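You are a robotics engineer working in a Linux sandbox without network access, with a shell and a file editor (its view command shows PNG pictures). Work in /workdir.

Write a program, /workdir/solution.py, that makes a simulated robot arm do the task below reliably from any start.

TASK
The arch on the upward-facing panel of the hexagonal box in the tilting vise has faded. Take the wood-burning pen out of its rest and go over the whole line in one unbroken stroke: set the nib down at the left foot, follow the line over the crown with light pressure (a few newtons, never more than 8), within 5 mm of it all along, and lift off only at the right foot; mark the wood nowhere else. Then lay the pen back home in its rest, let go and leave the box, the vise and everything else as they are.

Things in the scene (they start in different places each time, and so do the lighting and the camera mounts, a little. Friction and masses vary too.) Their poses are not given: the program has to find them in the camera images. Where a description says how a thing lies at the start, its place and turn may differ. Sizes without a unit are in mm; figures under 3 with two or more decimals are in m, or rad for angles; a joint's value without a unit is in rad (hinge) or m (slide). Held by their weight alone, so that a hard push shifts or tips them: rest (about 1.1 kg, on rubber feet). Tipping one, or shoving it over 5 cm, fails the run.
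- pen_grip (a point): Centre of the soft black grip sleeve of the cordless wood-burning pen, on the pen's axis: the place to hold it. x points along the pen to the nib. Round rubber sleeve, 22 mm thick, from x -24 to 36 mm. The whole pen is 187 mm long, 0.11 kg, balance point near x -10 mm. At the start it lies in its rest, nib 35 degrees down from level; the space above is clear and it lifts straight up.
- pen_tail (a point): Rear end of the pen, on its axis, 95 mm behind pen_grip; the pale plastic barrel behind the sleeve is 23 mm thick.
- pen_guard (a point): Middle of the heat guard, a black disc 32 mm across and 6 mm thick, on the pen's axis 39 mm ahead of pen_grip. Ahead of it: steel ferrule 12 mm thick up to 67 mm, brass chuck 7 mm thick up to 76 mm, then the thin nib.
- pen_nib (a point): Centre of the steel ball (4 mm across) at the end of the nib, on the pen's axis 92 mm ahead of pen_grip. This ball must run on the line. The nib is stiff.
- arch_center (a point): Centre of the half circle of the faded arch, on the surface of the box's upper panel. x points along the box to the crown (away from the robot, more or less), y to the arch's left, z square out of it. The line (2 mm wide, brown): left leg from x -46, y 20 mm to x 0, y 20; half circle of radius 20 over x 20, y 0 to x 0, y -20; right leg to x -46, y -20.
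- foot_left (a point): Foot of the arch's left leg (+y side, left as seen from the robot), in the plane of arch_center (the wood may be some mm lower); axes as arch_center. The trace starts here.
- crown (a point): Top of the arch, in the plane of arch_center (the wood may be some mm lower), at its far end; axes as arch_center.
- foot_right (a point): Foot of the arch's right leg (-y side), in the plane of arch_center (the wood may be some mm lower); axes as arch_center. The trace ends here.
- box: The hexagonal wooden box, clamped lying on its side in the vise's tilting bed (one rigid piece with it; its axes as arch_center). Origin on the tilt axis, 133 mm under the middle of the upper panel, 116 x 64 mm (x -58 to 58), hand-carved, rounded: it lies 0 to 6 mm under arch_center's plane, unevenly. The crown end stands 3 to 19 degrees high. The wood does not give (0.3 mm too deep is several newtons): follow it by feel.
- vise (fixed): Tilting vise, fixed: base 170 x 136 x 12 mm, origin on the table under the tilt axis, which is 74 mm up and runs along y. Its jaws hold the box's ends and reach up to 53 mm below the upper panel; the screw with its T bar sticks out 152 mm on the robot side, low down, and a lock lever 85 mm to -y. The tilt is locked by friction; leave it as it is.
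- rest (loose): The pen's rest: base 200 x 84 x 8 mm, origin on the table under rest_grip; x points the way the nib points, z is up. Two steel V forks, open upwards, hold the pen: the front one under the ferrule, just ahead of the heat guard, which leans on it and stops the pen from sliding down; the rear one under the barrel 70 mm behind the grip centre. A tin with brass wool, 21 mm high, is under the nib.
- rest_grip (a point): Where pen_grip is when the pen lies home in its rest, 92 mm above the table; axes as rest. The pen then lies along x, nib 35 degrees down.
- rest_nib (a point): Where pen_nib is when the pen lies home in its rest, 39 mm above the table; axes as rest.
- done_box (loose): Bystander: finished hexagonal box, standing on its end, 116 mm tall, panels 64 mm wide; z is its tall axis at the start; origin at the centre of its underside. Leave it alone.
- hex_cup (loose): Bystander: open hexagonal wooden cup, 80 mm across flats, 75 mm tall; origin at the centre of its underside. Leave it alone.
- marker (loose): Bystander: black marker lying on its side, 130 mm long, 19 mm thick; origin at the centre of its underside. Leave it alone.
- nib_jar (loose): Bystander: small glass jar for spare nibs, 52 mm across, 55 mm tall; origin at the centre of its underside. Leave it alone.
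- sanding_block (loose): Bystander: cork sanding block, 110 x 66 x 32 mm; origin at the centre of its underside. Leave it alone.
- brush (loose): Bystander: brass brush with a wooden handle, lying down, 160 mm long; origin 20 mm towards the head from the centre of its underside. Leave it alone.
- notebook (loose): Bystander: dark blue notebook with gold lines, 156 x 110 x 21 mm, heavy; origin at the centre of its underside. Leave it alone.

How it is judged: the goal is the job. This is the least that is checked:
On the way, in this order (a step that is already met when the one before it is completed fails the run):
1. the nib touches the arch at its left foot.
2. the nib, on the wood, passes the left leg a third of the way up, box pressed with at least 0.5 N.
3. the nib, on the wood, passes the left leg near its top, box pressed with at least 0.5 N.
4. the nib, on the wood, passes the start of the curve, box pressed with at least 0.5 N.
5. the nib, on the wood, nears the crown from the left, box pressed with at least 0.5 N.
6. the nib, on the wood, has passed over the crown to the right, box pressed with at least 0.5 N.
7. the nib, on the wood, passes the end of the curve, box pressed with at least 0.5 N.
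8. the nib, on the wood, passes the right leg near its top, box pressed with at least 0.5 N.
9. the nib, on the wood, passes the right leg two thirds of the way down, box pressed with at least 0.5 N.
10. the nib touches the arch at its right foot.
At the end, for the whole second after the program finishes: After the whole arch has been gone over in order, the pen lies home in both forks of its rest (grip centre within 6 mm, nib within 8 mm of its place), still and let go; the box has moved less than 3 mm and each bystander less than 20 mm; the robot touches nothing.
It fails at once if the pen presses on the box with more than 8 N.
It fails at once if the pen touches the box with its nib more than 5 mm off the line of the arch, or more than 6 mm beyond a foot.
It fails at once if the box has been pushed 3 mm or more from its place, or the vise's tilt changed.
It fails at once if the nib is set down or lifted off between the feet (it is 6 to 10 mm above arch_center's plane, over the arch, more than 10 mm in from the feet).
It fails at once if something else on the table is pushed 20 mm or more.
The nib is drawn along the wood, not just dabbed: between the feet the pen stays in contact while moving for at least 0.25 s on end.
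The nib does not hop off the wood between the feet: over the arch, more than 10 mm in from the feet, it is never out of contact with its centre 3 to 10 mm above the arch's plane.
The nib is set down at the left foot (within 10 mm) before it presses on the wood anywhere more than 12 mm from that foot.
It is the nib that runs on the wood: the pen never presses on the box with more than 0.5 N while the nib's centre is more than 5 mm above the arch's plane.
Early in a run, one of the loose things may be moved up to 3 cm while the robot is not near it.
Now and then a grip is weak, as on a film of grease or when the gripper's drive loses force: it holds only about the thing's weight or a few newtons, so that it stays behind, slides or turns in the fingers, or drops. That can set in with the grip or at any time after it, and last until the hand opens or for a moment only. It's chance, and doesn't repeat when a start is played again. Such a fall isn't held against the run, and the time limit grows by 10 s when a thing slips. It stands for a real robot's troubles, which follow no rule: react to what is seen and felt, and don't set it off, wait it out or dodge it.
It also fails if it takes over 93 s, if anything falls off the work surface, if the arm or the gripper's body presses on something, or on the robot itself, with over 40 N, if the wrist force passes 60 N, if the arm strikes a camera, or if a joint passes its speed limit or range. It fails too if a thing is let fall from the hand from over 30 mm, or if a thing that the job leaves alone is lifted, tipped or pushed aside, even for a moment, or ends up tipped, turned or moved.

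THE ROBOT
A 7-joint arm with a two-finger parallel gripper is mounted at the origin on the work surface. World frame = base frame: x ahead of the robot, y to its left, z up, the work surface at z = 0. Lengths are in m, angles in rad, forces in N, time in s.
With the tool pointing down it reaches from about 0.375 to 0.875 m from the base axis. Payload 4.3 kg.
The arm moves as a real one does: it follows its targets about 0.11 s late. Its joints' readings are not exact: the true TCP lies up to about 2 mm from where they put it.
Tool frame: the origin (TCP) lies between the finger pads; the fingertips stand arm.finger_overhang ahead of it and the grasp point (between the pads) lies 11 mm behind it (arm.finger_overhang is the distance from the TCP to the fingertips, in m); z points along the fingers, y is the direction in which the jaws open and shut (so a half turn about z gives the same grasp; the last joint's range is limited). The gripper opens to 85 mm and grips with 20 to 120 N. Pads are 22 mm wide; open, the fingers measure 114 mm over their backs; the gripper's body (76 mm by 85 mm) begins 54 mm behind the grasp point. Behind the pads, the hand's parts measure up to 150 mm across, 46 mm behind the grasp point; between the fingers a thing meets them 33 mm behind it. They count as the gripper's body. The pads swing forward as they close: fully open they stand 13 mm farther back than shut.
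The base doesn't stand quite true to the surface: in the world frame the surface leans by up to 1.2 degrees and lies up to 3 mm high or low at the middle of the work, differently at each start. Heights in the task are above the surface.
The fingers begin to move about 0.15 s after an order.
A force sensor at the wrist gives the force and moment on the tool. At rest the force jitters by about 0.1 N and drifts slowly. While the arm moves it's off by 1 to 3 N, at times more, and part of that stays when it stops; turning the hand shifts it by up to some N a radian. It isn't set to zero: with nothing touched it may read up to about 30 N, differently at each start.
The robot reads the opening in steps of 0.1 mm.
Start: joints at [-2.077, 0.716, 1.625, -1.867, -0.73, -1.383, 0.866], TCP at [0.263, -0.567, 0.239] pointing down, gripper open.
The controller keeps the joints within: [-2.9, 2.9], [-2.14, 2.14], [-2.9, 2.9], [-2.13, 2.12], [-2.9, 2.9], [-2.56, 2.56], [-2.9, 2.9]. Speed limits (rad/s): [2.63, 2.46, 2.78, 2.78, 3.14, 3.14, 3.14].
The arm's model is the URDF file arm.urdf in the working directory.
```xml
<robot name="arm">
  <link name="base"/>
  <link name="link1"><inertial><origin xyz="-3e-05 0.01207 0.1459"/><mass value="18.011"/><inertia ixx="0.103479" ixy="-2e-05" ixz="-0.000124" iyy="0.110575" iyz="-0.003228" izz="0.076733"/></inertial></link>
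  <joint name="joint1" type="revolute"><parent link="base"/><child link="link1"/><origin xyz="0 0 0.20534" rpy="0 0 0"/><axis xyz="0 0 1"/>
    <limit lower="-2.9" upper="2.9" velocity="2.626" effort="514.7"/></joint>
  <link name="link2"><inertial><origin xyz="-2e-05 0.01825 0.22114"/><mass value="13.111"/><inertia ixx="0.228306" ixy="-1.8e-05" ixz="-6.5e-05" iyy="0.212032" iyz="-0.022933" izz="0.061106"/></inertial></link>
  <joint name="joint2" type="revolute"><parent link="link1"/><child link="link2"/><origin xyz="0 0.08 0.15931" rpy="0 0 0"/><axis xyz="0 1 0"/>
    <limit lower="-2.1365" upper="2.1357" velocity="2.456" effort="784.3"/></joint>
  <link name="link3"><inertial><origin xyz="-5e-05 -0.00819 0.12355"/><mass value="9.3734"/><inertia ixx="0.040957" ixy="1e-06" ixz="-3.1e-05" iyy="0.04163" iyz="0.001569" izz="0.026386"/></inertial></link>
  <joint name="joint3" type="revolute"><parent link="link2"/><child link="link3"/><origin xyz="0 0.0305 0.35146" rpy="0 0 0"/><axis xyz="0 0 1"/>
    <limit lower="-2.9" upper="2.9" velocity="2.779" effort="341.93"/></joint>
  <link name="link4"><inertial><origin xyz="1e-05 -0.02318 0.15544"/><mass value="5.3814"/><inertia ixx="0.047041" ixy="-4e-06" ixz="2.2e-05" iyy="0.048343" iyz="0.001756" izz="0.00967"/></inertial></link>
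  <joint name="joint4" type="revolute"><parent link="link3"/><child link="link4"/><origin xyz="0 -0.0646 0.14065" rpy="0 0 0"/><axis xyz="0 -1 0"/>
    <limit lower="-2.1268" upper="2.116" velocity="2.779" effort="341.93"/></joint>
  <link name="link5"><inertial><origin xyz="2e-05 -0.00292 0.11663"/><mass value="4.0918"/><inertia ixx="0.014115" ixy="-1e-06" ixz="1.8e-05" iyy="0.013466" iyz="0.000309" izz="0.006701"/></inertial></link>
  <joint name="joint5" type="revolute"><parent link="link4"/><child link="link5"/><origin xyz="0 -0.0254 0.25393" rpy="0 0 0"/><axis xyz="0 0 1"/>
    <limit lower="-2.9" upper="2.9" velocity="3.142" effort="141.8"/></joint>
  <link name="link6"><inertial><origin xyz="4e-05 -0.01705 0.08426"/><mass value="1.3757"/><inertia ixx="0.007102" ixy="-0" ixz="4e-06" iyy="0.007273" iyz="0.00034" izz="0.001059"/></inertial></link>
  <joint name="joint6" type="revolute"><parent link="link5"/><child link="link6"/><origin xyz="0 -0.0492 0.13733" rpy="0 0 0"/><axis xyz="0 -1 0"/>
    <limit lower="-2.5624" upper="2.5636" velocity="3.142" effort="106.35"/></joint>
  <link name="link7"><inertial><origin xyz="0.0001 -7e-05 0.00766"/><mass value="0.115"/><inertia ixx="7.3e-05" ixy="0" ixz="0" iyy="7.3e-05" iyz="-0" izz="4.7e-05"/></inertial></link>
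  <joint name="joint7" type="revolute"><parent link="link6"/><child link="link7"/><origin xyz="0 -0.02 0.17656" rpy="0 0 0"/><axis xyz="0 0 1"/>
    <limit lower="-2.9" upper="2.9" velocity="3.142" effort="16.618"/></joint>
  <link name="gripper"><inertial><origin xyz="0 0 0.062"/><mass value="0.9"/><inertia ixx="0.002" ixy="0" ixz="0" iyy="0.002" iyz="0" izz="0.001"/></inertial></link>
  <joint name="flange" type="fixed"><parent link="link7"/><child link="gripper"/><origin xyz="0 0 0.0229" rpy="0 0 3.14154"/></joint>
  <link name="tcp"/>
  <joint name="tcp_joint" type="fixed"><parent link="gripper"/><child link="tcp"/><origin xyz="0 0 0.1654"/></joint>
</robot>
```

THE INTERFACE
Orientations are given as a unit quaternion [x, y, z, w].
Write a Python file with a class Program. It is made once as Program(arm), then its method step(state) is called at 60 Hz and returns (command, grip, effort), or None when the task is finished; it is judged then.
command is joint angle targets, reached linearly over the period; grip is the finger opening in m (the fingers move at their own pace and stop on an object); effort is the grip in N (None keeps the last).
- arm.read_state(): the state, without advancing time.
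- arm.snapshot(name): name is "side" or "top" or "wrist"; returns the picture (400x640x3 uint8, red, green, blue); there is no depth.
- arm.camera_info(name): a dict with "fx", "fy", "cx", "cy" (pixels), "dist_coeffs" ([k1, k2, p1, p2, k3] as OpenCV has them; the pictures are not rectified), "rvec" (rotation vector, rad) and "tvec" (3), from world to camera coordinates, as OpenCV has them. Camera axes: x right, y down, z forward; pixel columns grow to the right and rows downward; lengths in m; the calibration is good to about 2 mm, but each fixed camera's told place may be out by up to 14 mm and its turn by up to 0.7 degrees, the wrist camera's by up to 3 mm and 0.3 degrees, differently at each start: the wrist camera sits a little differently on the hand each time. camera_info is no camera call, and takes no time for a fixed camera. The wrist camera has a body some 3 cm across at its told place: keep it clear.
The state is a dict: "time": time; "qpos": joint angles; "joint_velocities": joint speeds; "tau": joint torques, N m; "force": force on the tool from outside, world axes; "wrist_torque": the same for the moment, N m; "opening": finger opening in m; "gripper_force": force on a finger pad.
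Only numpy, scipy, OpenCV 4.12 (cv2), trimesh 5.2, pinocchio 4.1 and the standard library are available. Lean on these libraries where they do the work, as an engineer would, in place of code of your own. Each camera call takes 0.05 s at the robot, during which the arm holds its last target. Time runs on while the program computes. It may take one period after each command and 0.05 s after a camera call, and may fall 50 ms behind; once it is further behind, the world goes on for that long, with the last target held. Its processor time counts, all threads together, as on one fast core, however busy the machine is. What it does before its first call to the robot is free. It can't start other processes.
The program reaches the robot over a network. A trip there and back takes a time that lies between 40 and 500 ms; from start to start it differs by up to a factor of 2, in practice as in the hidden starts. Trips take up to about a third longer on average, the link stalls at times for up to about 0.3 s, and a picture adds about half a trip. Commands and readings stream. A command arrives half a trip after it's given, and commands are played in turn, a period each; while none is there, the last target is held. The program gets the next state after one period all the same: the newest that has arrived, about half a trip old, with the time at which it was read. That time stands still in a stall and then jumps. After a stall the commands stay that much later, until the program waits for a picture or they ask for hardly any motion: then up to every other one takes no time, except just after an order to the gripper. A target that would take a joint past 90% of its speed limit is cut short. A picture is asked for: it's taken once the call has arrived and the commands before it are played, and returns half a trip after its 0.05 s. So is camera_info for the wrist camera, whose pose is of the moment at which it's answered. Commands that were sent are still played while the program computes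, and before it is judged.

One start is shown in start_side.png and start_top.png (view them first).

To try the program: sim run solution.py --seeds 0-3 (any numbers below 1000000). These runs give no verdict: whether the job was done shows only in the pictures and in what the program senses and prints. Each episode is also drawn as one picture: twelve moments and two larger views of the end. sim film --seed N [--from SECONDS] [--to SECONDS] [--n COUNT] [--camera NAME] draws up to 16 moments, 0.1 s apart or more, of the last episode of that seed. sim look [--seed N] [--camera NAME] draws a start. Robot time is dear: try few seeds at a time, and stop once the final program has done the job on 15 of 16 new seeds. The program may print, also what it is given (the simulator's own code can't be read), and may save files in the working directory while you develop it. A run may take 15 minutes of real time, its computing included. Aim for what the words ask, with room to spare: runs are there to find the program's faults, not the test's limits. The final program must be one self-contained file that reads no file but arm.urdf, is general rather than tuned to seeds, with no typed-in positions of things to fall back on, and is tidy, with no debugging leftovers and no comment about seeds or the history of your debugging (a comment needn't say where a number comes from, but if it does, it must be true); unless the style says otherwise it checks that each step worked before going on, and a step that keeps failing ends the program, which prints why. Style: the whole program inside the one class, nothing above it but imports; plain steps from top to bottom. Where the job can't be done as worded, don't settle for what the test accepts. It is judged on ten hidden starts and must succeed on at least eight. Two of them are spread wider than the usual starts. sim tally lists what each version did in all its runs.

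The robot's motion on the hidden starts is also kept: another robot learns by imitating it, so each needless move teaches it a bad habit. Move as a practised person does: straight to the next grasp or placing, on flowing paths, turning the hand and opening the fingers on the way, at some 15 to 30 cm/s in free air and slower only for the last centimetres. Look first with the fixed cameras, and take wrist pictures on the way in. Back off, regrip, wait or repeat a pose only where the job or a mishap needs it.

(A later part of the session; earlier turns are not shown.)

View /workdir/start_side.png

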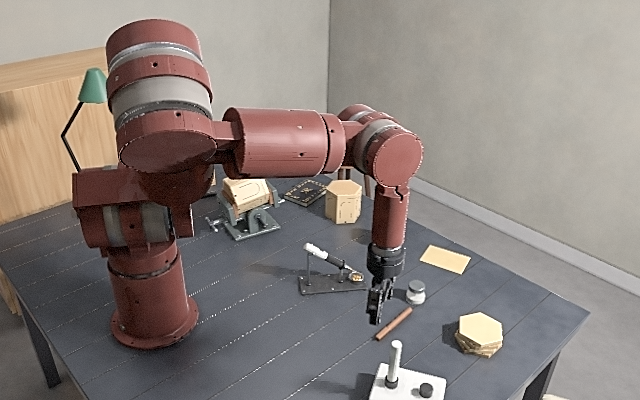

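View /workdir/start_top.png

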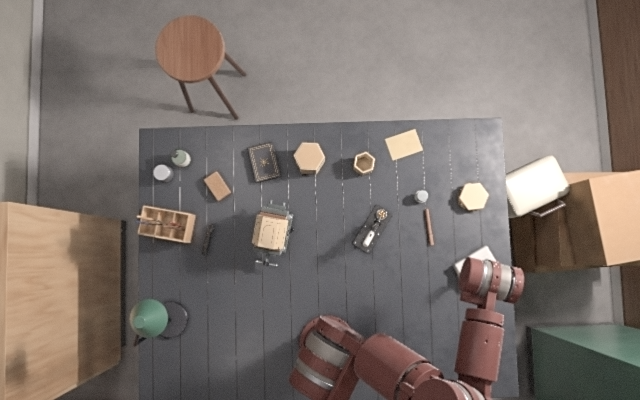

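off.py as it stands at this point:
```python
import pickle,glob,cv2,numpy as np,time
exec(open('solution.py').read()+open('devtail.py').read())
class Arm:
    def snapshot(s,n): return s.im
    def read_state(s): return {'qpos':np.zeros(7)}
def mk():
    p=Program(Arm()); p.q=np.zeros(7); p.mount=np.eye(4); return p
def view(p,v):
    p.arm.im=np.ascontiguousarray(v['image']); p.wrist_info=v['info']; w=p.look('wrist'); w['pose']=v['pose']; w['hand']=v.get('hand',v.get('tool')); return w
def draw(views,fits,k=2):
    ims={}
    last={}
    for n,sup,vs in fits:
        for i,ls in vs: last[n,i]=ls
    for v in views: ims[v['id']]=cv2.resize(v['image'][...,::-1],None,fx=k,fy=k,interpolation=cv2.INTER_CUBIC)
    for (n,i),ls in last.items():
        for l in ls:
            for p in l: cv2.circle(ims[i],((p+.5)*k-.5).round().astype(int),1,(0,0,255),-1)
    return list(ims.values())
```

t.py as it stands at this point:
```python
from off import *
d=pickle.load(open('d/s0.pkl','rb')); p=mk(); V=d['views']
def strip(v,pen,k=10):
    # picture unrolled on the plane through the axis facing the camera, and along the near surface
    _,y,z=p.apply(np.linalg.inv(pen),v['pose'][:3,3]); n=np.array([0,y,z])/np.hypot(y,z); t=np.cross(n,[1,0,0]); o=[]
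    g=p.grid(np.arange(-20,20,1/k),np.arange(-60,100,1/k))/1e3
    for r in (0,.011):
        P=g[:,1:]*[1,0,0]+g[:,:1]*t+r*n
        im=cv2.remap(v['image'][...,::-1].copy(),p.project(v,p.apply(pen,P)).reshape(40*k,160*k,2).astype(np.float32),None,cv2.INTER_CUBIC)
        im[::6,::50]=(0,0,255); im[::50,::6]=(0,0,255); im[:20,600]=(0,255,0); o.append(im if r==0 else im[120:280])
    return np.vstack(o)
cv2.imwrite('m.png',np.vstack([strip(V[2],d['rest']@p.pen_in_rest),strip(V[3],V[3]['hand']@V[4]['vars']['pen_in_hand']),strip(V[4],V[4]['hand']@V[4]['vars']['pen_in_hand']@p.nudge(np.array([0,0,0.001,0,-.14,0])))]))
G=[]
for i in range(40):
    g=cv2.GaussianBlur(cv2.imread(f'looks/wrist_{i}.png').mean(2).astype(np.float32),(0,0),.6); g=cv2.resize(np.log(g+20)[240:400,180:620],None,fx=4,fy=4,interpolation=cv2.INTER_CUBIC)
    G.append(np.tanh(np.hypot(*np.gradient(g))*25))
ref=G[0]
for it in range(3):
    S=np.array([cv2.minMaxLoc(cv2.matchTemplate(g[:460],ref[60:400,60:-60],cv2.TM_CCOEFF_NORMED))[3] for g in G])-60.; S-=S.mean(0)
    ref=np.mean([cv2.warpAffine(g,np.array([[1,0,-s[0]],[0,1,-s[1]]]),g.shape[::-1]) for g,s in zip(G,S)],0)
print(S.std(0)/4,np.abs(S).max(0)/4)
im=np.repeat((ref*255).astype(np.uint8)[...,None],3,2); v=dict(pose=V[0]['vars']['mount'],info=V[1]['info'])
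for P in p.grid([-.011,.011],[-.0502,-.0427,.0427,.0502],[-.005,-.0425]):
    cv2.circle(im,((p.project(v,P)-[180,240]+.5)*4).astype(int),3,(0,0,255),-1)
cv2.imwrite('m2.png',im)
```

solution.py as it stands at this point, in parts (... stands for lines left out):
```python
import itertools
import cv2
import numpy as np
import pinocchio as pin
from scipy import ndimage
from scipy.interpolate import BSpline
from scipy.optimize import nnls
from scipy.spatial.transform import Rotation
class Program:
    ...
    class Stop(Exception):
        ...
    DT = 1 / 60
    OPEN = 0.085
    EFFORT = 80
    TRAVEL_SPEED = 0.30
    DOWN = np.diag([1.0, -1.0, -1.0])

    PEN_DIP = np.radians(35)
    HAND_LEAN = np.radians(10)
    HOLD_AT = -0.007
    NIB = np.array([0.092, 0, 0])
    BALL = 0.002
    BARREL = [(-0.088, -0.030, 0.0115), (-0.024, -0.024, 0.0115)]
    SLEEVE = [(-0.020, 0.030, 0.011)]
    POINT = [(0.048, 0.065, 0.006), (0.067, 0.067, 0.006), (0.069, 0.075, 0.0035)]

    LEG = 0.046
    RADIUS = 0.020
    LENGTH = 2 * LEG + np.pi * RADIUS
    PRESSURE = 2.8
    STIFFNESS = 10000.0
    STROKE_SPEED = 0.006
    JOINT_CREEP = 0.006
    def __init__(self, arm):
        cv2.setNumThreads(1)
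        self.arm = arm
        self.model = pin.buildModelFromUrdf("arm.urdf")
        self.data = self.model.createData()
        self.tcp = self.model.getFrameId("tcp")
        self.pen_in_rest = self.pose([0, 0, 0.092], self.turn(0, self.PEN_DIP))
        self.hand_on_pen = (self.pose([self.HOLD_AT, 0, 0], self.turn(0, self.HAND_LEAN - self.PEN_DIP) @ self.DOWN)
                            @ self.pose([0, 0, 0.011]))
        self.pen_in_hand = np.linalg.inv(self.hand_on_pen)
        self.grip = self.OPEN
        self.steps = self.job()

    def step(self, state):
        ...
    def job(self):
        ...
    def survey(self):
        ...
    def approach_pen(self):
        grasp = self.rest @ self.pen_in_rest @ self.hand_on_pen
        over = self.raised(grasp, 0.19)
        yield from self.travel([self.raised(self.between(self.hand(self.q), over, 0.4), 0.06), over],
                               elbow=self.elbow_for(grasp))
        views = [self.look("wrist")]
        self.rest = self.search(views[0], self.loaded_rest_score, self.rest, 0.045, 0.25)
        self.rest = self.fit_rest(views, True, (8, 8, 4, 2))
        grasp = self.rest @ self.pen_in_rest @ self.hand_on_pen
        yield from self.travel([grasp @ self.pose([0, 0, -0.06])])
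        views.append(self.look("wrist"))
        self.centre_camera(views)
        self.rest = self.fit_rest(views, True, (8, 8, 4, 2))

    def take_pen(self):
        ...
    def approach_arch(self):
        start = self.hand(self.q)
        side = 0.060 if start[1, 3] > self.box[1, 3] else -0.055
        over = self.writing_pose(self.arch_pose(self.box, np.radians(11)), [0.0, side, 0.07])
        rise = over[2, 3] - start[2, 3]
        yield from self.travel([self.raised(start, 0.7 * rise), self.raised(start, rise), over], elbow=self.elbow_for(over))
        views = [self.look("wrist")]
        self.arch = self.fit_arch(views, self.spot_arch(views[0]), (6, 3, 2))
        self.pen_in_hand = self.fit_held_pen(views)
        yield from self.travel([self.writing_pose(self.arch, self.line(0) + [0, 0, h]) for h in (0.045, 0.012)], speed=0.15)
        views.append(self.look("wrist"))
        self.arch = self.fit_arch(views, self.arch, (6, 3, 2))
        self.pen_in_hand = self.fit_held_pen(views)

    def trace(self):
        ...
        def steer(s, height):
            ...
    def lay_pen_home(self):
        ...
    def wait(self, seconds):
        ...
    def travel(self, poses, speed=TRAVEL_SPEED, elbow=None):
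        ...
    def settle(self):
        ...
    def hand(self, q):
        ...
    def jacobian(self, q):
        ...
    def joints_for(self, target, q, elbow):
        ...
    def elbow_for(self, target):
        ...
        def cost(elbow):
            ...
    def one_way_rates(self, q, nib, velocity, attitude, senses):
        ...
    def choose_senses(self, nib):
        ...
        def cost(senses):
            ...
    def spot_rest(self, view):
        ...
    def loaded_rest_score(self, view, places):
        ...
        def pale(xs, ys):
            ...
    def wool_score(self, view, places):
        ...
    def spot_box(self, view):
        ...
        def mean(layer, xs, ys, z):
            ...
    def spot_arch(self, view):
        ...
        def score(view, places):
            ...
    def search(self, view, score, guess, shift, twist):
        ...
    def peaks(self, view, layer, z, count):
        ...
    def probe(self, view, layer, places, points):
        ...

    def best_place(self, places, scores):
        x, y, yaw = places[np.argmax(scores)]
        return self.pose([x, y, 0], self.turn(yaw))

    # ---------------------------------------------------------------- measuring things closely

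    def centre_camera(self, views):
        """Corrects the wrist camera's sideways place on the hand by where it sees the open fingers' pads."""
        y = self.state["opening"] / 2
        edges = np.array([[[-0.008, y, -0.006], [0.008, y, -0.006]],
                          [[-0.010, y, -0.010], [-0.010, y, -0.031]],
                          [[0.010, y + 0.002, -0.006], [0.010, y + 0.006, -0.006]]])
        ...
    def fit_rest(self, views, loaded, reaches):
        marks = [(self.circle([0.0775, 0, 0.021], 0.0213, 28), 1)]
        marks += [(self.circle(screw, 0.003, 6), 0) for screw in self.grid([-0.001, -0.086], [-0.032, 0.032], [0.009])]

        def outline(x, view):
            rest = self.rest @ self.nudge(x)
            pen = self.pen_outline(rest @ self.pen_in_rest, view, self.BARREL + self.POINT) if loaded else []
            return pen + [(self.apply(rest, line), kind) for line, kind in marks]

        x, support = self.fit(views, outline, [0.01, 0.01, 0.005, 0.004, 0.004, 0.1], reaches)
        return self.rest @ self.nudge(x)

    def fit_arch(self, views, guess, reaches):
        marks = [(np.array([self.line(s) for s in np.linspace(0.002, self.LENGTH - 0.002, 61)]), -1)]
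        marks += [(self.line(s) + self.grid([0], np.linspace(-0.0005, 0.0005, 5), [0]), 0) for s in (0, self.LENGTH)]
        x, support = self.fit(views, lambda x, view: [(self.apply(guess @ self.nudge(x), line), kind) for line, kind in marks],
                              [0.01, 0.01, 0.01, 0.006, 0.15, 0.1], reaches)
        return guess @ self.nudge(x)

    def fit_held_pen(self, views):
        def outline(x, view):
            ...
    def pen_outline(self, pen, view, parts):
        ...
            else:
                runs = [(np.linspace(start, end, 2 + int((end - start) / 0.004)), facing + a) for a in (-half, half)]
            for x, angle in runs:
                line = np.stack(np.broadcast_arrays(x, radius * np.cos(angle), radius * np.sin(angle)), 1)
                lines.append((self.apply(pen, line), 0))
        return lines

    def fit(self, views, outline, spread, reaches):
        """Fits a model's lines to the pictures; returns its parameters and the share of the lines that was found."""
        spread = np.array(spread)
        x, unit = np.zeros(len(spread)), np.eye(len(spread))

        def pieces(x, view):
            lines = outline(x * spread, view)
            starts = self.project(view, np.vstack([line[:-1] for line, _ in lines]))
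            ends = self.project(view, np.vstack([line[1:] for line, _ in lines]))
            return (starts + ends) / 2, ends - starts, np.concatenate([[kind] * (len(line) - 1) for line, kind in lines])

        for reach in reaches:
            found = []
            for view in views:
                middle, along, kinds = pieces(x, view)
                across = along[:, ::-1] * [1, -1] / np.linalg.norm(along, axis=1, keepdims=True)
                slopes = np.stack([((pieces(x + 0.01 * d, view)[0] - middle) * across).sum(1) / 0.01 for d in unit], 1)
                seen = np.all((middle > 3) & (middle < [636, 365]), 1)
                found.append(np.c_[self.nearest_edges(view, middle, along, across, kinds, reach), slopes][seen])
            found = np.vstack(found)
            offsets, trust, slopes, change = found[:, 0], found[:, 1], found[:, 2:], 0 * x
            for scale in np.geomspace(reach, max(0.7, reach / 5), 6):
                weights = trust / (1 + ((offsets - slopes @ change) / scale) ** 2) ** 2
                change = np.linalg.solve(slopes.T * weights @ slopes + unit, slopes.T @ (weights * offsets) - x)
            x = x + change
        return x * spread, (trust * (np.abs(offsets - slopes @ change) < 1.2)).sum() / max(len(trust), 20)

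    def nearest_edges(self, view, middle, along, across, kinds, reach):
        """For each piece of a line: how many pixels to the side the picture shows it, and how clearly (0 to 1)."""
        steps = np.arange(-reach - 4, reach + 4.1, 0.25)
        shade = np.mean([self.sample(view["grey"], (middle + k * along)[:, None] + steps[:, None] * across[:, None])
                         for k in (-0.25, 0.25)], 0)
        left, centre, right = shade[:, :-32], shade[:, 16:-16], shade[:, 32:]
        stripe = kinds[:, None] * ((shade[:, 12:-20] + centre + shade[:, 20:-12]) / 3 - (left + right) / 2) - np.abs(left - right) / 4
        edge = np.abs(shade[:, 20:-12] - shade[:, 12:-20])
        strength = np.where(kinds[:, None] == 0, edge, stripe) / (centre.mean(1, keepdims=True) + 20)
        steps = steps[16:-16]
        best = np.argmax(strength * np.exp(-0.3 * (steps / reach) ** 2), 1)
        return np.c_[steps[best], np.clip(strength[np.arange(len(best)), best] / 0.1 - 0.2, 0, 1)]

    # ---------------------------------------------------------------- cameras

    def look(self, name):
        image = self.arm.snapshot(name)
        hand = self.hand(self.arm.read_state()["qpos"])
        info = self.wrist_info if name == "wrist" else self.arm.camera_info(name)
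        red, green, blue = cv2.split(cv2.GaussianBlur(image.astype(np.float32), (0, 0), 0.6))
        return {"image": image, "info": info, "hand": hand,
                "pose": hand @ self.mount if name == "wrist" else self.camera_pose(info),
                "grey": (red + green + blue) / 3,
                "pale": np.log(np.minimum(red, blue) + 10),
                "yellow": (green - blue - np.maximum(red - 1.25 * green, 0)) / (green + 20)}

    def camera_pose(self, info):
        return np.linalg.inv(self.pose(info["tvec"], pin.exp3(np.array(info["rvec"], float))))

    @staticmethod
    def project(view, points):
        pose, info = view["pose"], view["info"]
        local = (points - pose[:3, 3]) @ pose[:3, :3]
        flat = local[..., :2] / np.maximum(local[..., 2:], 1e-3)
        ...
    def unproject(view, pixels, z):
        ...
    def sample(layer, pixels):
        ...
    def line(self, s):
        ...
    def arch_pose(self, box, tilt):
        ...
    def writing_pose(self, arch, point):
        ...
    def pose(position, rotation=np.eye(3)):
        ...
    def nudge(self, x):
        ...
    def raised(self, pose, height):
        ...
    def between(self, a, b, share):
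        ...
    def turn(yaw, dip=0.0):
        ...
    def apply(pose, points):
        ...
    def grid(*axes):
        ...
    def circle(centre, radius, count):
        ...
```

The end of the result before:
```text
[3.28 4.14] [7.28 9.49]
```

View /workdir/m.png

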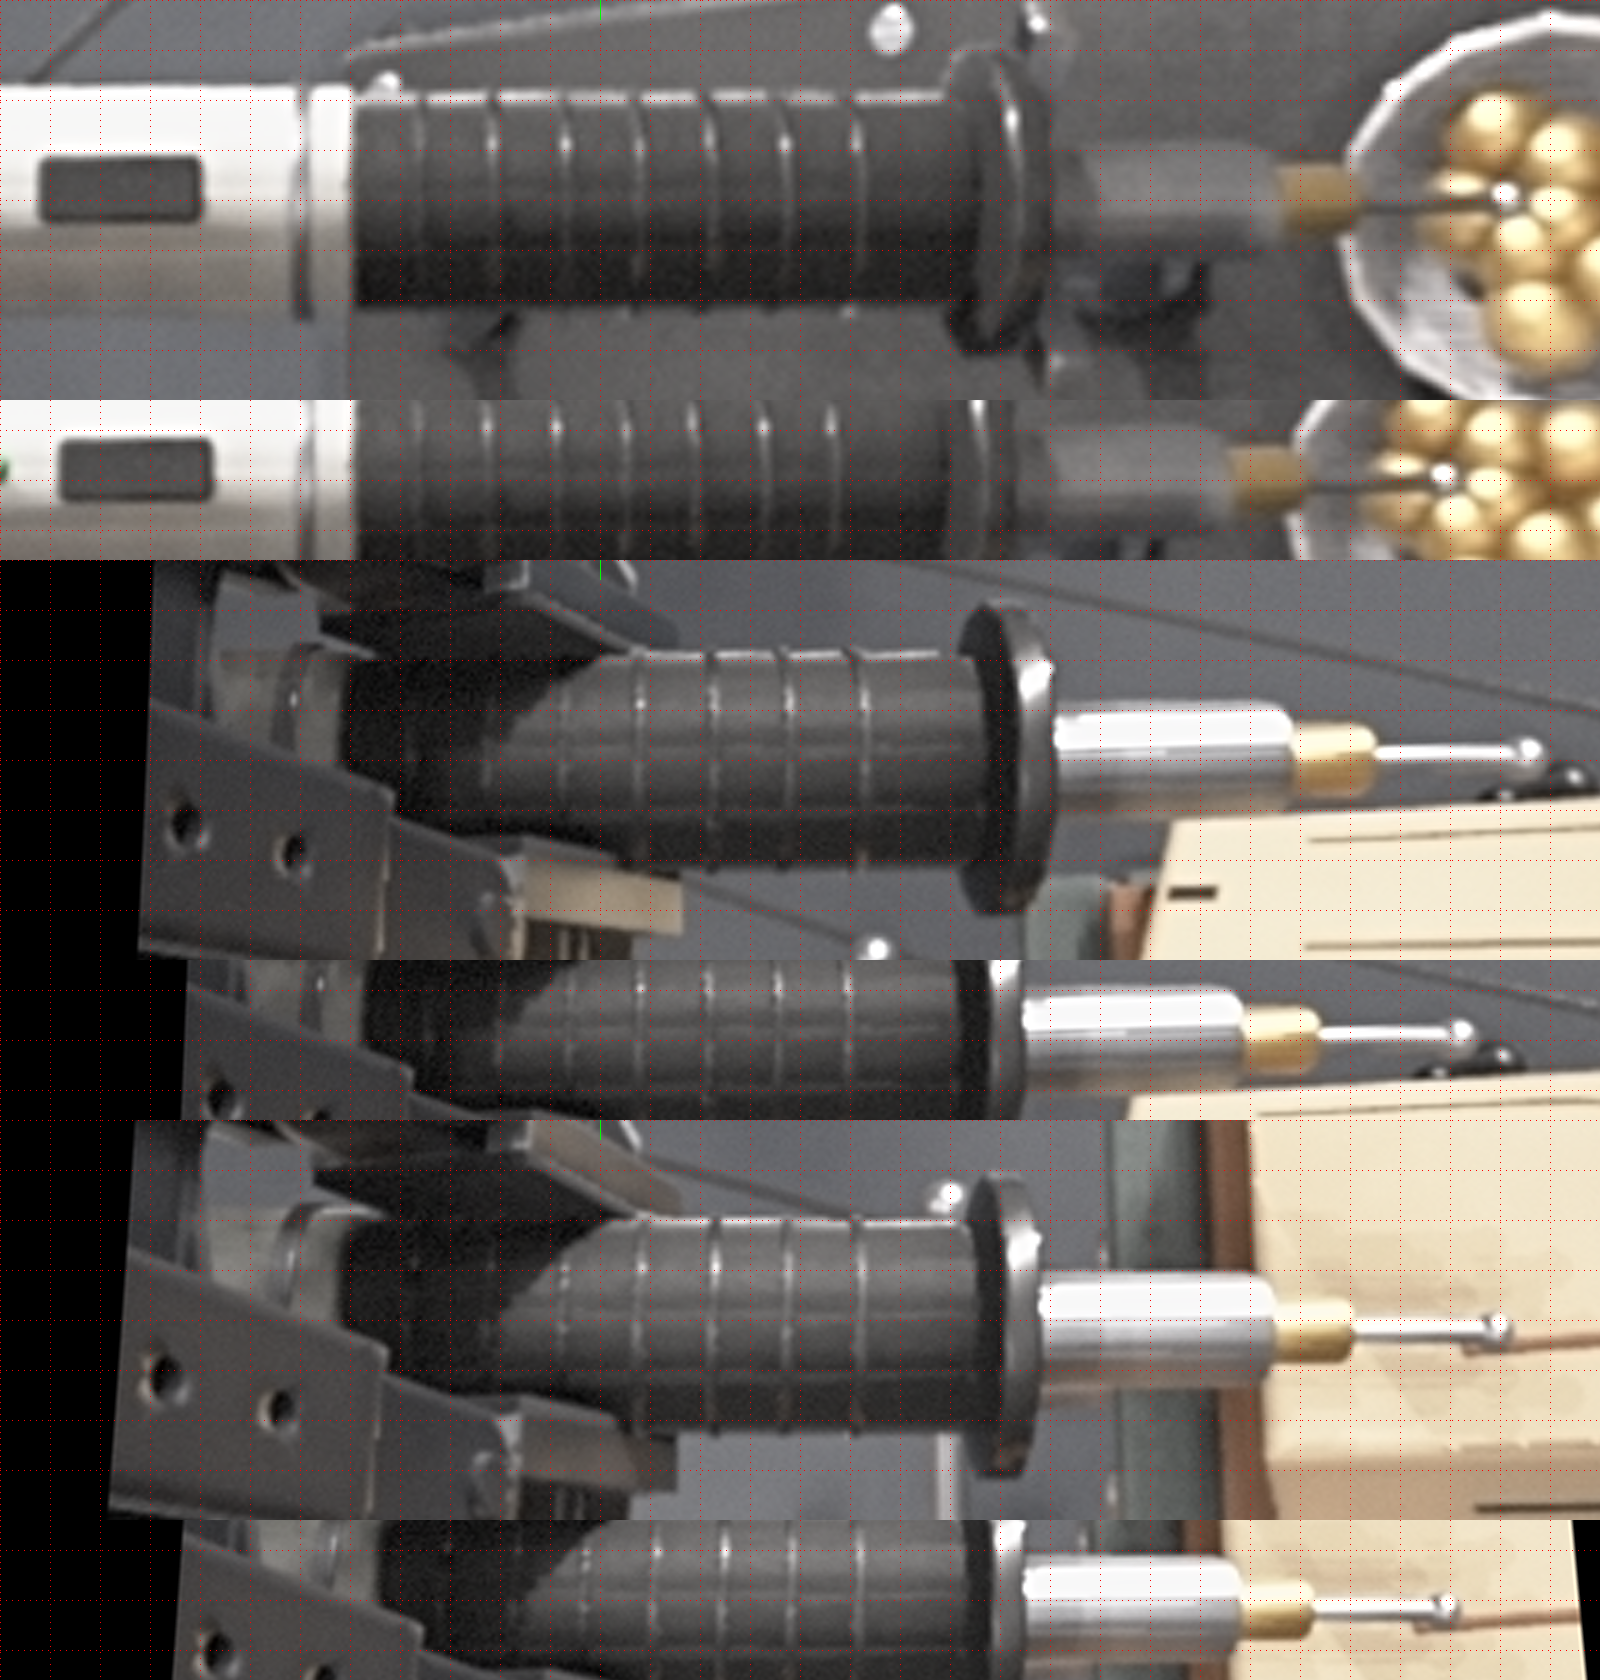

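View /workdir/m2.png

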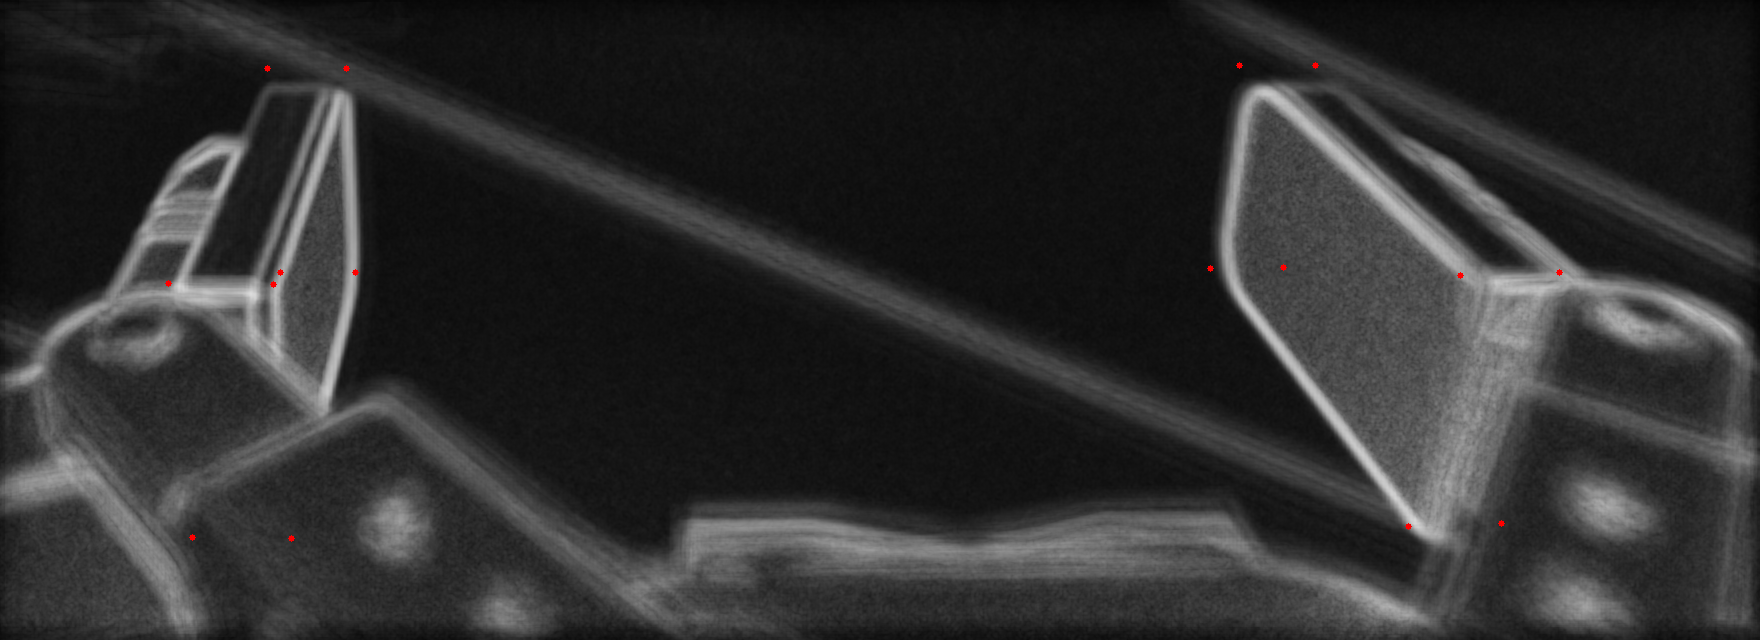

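```bash
cd /workdir; cat > ed.py <<'E'
import re
def method(name,text):
    s=open('solution.py').read()
    m=re.search(r'^    def %s\(.*?(?=^    def |^    @|^    # ---|\Z)'%name,s,re.S|re.M); assert m,name
    open('solution.py','w').write(s[:m.start()]+(text.strip('\n')+'\n\n' if text else '')+s[m.end():])
def sub(a,b):
    s=open('solution.py').read(); assert a in s,a; open('solution.py','w').write(s.replace(a,b))
E
python - <<'E'
from ed import *
method('fit','''
    def fit(self, views, outline, spread, reaches):
        """Fits a model to the pictures; returns its parameters and the share of its lines that was found.

        outline(parameters, view) lists the model's lines, each with its kind: 0 an edge, 1 a light stripe,
        -1 a dark one. The parameters are expected near zero, within spread. Each round looks a reach, in
        pixels, to either side of the lines: the wide rounds search, the narrow ones refine by least squares.
        """
        spread = np.array(spread)
        x, unit = np.zeros(len(spread)), np.eye(len(spread))

        def pieces(x, view):
            lines = outline(x * spread, view)
            starts = self.project(view, np.vstack([line[:-1] for line, _ in lines]))
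            ends = self.project(view, np.vstack([line[1:] for line, _ in lines]))
            kinds = np.concatenate([[kind] * (len(line) - 1) for line, kind in lines])
            return (starts + ends) / 2, ends - starts, kinds

        for reach in reaches:
            steps, strength, slopes = np.arange(-reach, reach + 0.1, 0.25), [], []
            for view in views:
                middle, along, kinds = pieces(x, view)
                across = along[:, ::-1] * [1, -1] / np.linalg.norm(along, axis=1, keepdims=True)
                seen = np.all((middle > 3) & (middle < [636, 365]), 1)
                moved = np.array([pieces(x + 0.01 * d, view)[0] - middle for d in unit])
                slopes.append((moved * across).sum(2).T[seen] / 0.01)
                strength.append(self.line_strength(view, middle, along, across, kinds, reach)[seen])
            strength, slopes = np.vstack(strength), np.vstack(slopes)
            if len(slopes) < 15:
                return x * spread, 0.0
            if reach > 4:
                x = x + self.likeliest_change(strength, slopes, x)
                continue
            best = np.argmax(strength * np.exp(-0.5 * (steps / reach) ** 2), 1)
            offsets, change = steps[best], 0 * x
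            trust = np.clip(strength[np.arange(len(best)), best] / 0.1 - 0.2, 0, 1)
            for scale in np.geomspace(reach, 0.8, 5):
                weights = 2 * trust / (1 + ((offsets - slopes @ change) / scale) ** 2) ** 2
                change = np.linalg.solve(slopes.T * weights @ slopes + unit, slopes.T @ (weights * offsets) - x)
            x = x + change
        return x * spread, np.mean(trust * (np.abs(offsets - slopes @ change) < 1))

    def likeliest_change(self, strength, slopes, x):
        """Annealed random search for the change of parameters that lays the most lines on the picture's."""
        count, width = strength.shape
        clear = np.tanh(np.maximum(strength, 0) / 0.25)
        cloud = self.random.normal(size=(1500, len(x))) * self.random.uniform(0, 1.4, (1500, 1))
        for blur in (3, 2, 1, 0.5):
            table = np.pad(cv2.GaussianBlur(clear, (0, 1), 4 * blur), ((0, 0), (1, 1)))
            columns = np.clip(4 * cloud @ slopes.T + width / 2 + 1, 0, width + 1).astype(int)
            score = table[np.arange(count), columns].sum(1) - 0.2 * ((x + cloud) ** 2).sum(1)
            best = cloud[np.argsort(-score)[:40]]
            jitter = np.linalg.inv(slopes.T @ slopes / count / (0.5 * blur) ** 2 + 9 * np.eye(len(x)))
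            cloud = np.repeat(best, 20, 0) + self.random.multivariate_normal(0 * x, jitter, 800)
        return best[0]
''')
method('nearest_edges','''
    def line_strength(self, view, middle, along, across, kinds, reach):
        """How clearly the picture shows each piece of a line, at every quarter pixel to either side of it."""
        offsets = np.arange(-reach - 4, reach + 4.1, 0.25)[:, None] * across[:, None]
        shade = np.mean([self.sample(view["grey"], (middle + k * along)[:, None] + offsets) for k in (-0.25, 0.25)], 0)
        far_left, left, centre, right, far_right = (shade[:, k:k + 8 * reach + 1] for k in (0, 12, 16, 20, 32))
        stripe = (left + centre + right) / 3 - (far_left + far_right) / 2
        stripe = kinds[:, None] * stripe - np.abs(far_left - far_right) / 4
        level = ndimage.uniform_filter1d(shade, 33, axis=1)[:, 16:-16] + 20
        return np.where(kinds[:, None] == 0, np.abs(right - left), stripe) / level
''')
method('centre_camera','''
    def calibrate_camera(self, views):
        """Corrects the wrist camera's place on the hand by where it sees the pads of the open fingers."""
        x, inner, outer, tip, root = 0.0106, 0.0427, 0.0497, -0.0078, -0.0435
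        edges = np.array([[[-0.007, inner, tip], [0.007, inner, tip]],
                          [[-x, inner, -0.012], [-x, inner, -0.028]],
                          [[x, inner, -0.012], [x, inner, -0.040]],
                          [[x, outer, -0.010], [x, outer, -0.040]],
                          [[x, inner + 0.002, tip], [x, outer - 0.001, tip]],
                          [[x, inner + 0.002, root], [x, outer - 0.001, root]]])
        lines = [np.linspace(*(edge * [1, side, 1]), 6) for edge in edges for side in (-1, 1)]
        shift, found = self.fit([dict(view, pose=self.mount) for view in views],
                                lambda shift, view: [(line - shift, 0) for line in lines], [0.0016] * 3, (16, 2, 2))
        if found > 0.45:
            self.mount[:3, 3] += shift
            for view in views:
                view["pose"] = view["hand"] @ self.mount
''')
method('fit_held_pen','''
    def fit_held_pen(self, view):
        pivot = self.pose([self.HOLD_AT, 0, 0])

        def moved(x):
            return self.pen_in_hand @ pivot @ self.nudge(np.insert(x, 3, 0)) @ np.linalg.inv(pivot)

        def outline(x, view):
            pen = moved(x)
            ball = self.circle([0, 0, 0], self.BALL, 16)[8:] @ view["pose"][:3, :3].T + self.apply(pen, self.NIB)
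            ribs = [(line[::2], 1) for line, _ in self.pen_outline(pen, view, self.RIBS)]
            return self.pen_outline(pen, view, self.POINT + self.GUARD + self.BARREL[1:]) + ribs + [(ball, 0)]

        x, found = self.fit([dict(view, pose=self.mount)], outline, [0.004, 0.001, 0.002, 0.08, 0.008], (24, 8, 2, 2))
        return moved(x)
''')
sub("self.centre_camera","self.calibrate_camera"); sub("self.fit_held_pen(views)","self.fit_held_pen(views[-1])")
sub("(8, 8, 4, 2)","(16, 3, 2)"); sub("(6, 3, 2)","(12, 3, 2)")
sub("[0.01, 0.01, 0.005, 0.004, 0.004, 0.1]","[0.005, 0.005, 0.005, 0.006, 0.006, 0.06]")
sub("[0.01, 0.01, 0.01, 0.006, 0.15, 0.1]","[0.004, 0.004, 0.008, 0.008, 0.1, 0.05]")
sub("        self.grip = self.OPEN\n","        self.grip = self.OPEN\n        self.random = np.random.default_rng(0)\n")
sub("POINT = [(0.048, 0.065, 0.006), (0.067, 0.067, 0.006), (0.069, 0.075, 0.0035)]","""POINT = [(0.048, 0.065, 0.0058), (0.067, 0.067, 0.0045), (0.069, 0.075, 0.0034), (0.076, 0.076, 0.0028),
             (0.079, 0.088, 0.001)]
    GUARD = [(0.010, 0.032, 0.0106), (0.037, 0.037, 0.0157), (0.038, 0.040, 0.0157), (0.041, 0.041, 0.0155)]
    RIBS = [(x, x, 0.011) for x in (0.003, 0.010, 0.017, 0.024)]""")
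sub("HOLD_AT = -0.007","HOLD_AT = -0.010")
E
cat > t.py <<'E'
import off
from off import *
d=pickle.load(open('d/s0.pkl','rb')); p=mk(); V=d['views']; M=V[0]['vars']['mount']; R=[]; off.VERBOSE=False
for i in range(40):
    p.mount=M.copy(); v=view(p,dict(V[1],image=cv2.imread(f'looks/wrist_{i}.png')[...,::-1])); p.calibrate_camera([v]); R.append([*(p.mount-M)[:3,3]*1e3,p.fits[-1][1]])
R=np.array(R); print(R[:3],R.mean(0),R.std(0),R.min(0),R.max(0)); off.VERBOSE=True
for f in ['d/ex1_695.pkl','d/ex1_35715.pkl','d/ex1_13808.pkl']:
    for v in pickle.load(open(f,'rb'))['views'][1:]: p.mount=M.copy(); p.calibrate_camera([view(p,v)])
    print()
p=mk(); p.mount=M.copy(); p.calibrate_camera([view(p,v) for v in V[1:3]]); P0=V[2]['vars']['pen_in_hand']
for k in (3,3,3,4,4,4):
    p.pen_in_hand=P0; print(p.apply(p.fit_held_pen(view(p,V[k])),p.NIB)*1e3)
D=draw(p.views,p.fits,3); cv2.imwrite('m.png',np.hstack([D[1][:,600:1800],D[2][:,950:1350],D[-1][:,950:1350]]))
E
python t.py
```

View /workdir/m.png

```text
[[ 0.52 -1.58  1.85  0.64]
 [ 0.83  1.56 -0.49  0.72]
 [ 1.7  -0.73 -1.36  0.7 ]] [-0.16 -0.31 -0.08  0.69] [1.32 1.14 1.19 0.06] [-3.23 -2.48 -2.7   0.56] [1.84 2.4  2.61 0.84]
0.0 calibrate_camera [ 0.55 -1.57  1.77] 0.65 0.012
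0.0 calibrate_camera [ 1.45 -1.65  0.71] 0.63 0.014
0.0 calibrate_camera [ 1.49 -1.61  0.48] 0.69 0.010
0.0 calibrate_camera [ 1.44 -1.57  0.39] 0.62 0.015
0.0 calibrate_camera [ 1.45 -1.48 -0.37] 0.51 0.012
0.0 calibrate_camera [ 1.51 -1.47 -0.49] 0.55 0.013

0.0 calibrate_camera [ 0.83  1.53 -0.43] 0.72 0.013
0.0 calibrate_camera [0.67 1.57 0.03] 0.68 0.010
0.0 calibrate_camera [0.63 1.54 0.03] 0.59 0.012
0.0 calibrate_camera [ 0.78  1.44 -0.15] 0.63 0.012
0.0 calibrate_camera [ 0.87  1.56 -0.56] 0.65 0.017
0.0 calibrate_camera [ 0.86  1.54 -0.19] 0.64 0.015

0.0 calibrate_camera [ 1.72 -0.73 -1.41] 0.69 0.014
0.0 calibrate_camera [ 2.13 -0.89 -1.29] 0.73 0.014
0.0 calibrate_camera [ 2.2  -0.85 -1.85] 0.84 0.014
0.0 calibrate_camera [ 2.06 -0.89 -1.71] 0.77 0.014
0.0 calibrate_camera [ 2.35 -0.77 -0.93] 0.66 0.011
0.0 calibrate_camera [ 2.36 -0.73 -0.93] 0.66 0.013

0.0 calibrate_camera [ 1.34 -1.66  1.6 ] 0.69 0.035
0.0 fit_held_pen [ 1.85  0.18  0.37 11.79  0.28] 0.70 0.113
[91.04 -0.21 32.37]
0.0 fit_held_pen [ 1.82  0.19  0.47 12.36  0.21] 0.69 0.110
[91.04 -0.21 32.33]
0.0 fit_held_pen [ 1.87  0.15  0.29 11.4   0.35] 0.69 0.123
[91.05 -0.18 32.42]
0.0 fit_held_pen [  2.61  -0.05  -1.36 -68.23   6.81] 0.72 0.129
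[94.23 -0.65 26.77]
0.0 fit_held_pen [  2.59  -0.04  -1.34 -67.88   6.73] 0.70 0.114
[94.21 -0.65 26.78]
0.0 fit_held_pen [  2.65  -0.02  -1.64 -70.87   5.82] 0.71 0.117
[94.25 -0.57 26.79]
```

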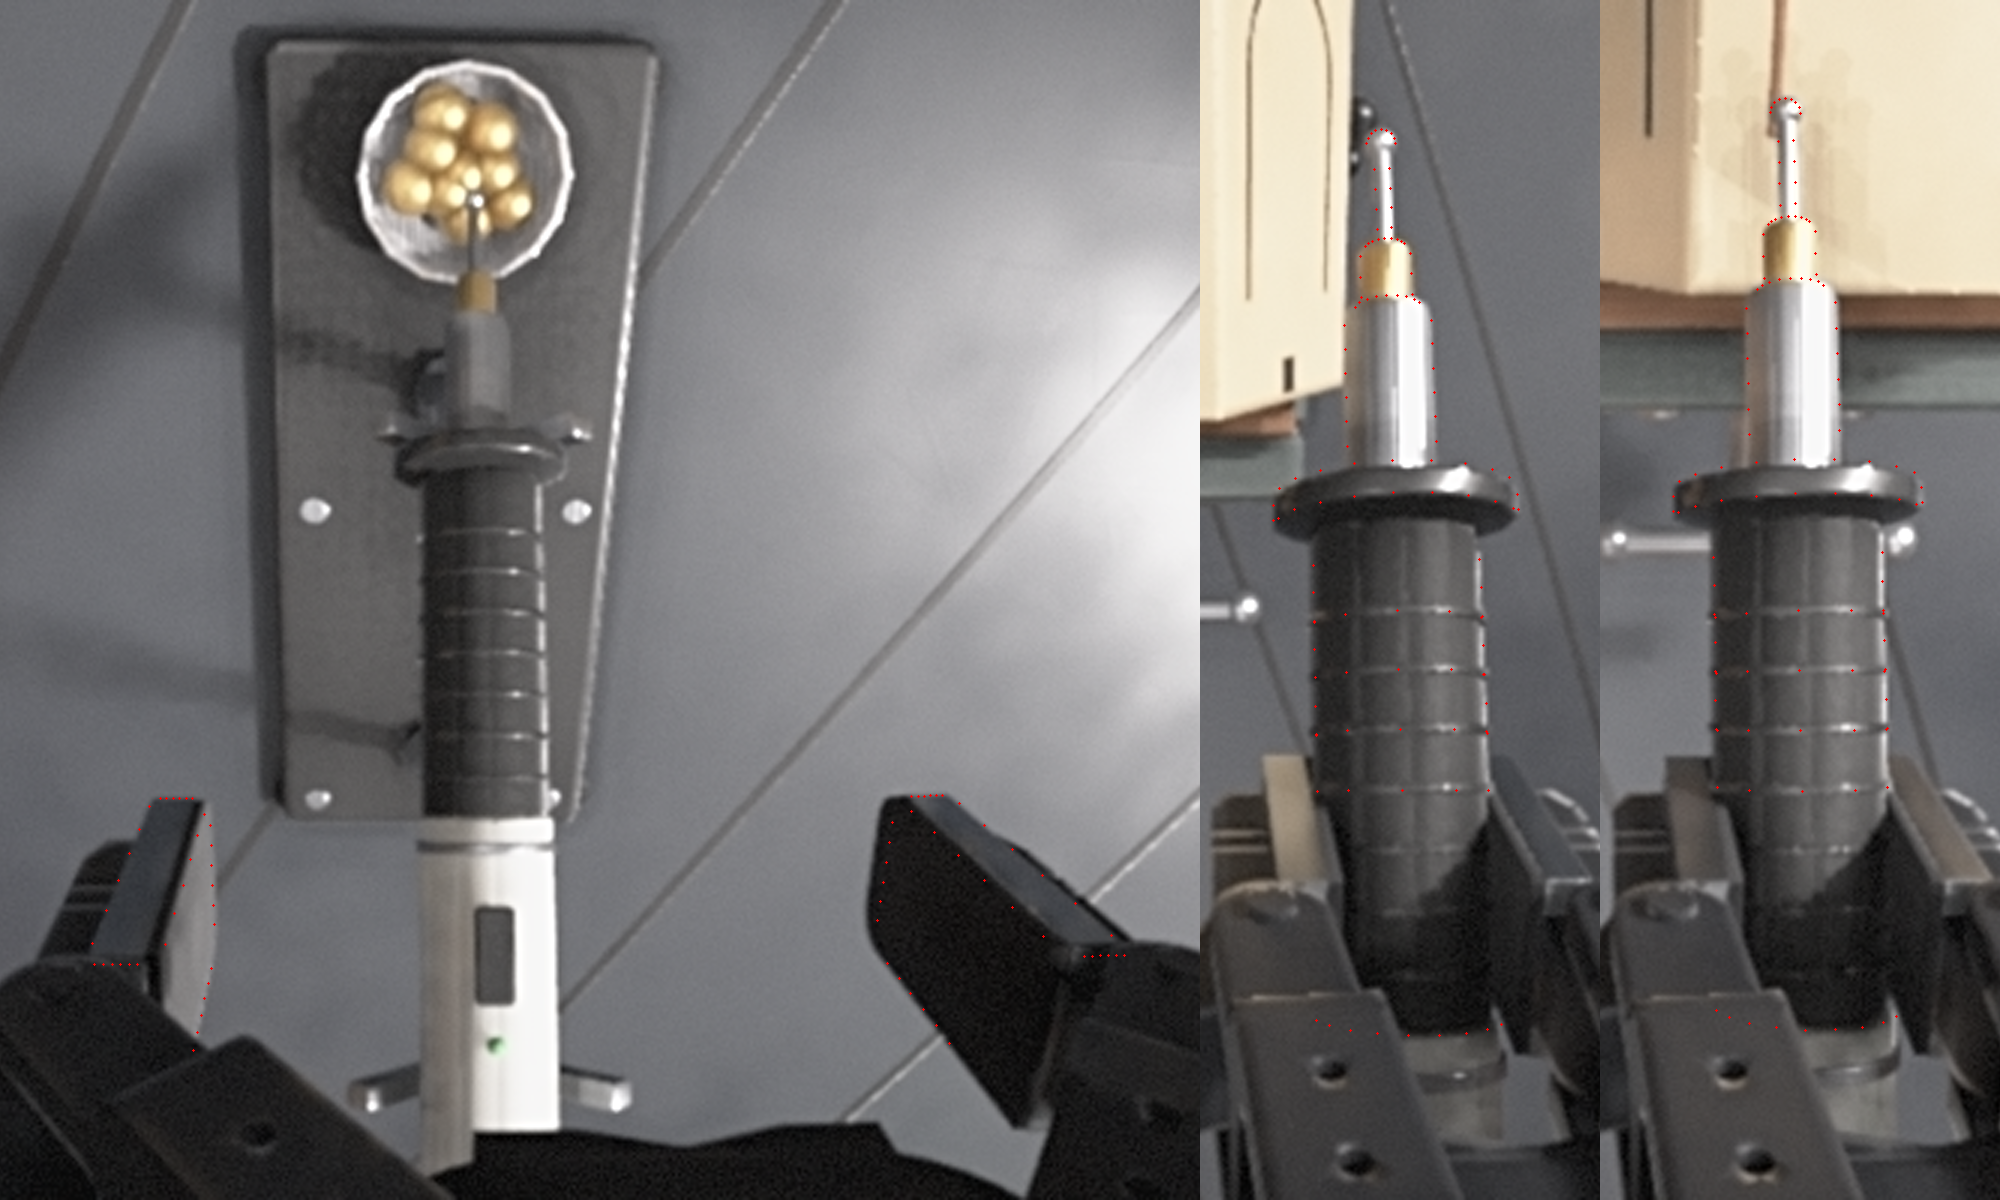

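```bash
cd /workdir; cat > t.py <<'E'
import off
from off import *
d=pickle.load(open('d/s0.pkl','rb')); p=mk(); V=d['views']; M=V[0]['vars']['mount']; off.VERBOSE=False
vs=[dict(view(p,dict(V[1],image=cv2.imread(f'looks/wrist_{i}.png')[...,::-1])),pose=M) for i in range(40)]
P=np.array([10.6,42.7,42.7,49.7,-7.8,-7.8,-43.5,10.6])/1e3
def ol(u,v):
    x,inner,mid,outer,tip,tip2,root,xb=P+u[3:]
    e=np.array([[[-0.007, inner, tip], [0.007, inner, tip]],[[-xb, inner, -0.012], [-xb, inner, -0.028]],[[x, mid, -0.012], [x, mid, -0.040]],[[x, outer, -0.010], [x, outer, -0.040]],[[x, .0447, tip2], [x, .0487, tip2]],[[x, .0447, root], [x, .0487, root]]])
    return [(np.linspace(*(k*[1,s,1]),6)-u[:3],0) for k in e for s in (-1,1)]
for it in range(4):
    R=np.array([np.r_[p.fit([v],ol,[.0016]*3+[.0006]*8,(16,4,3,2))] for v in vs]); P+=np.median(R[:,3:-1],0); print(P*1e3,R[:,:3].mean(0)*1e3,R[:,-1].mean())
E
python t.py
```

```text
[ 10.51  42.54  42.77  49.69  -7.28  -8.35 -43.51  10.5 ] [-0.26 -0.25  0.17] 0.7871496996533642
[ 10.61  42.57  42.7   49.64  -6.92  -8.67 -43.64  10.57] [-0.3  -0.24  0.32] 0.7883052575632149
[ 10.77  42.61  42.65  49.57  -6.71  -8.92 -43.68  10.64] [-0.3  -0.25  0.36] 0.7923836105172889
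[ 10.85  42.64  42.6   49.55  -6.51  -9.11 -43.8   10.67] [-0.27 -0.25  0.5 ] 0.7965302447436191
```

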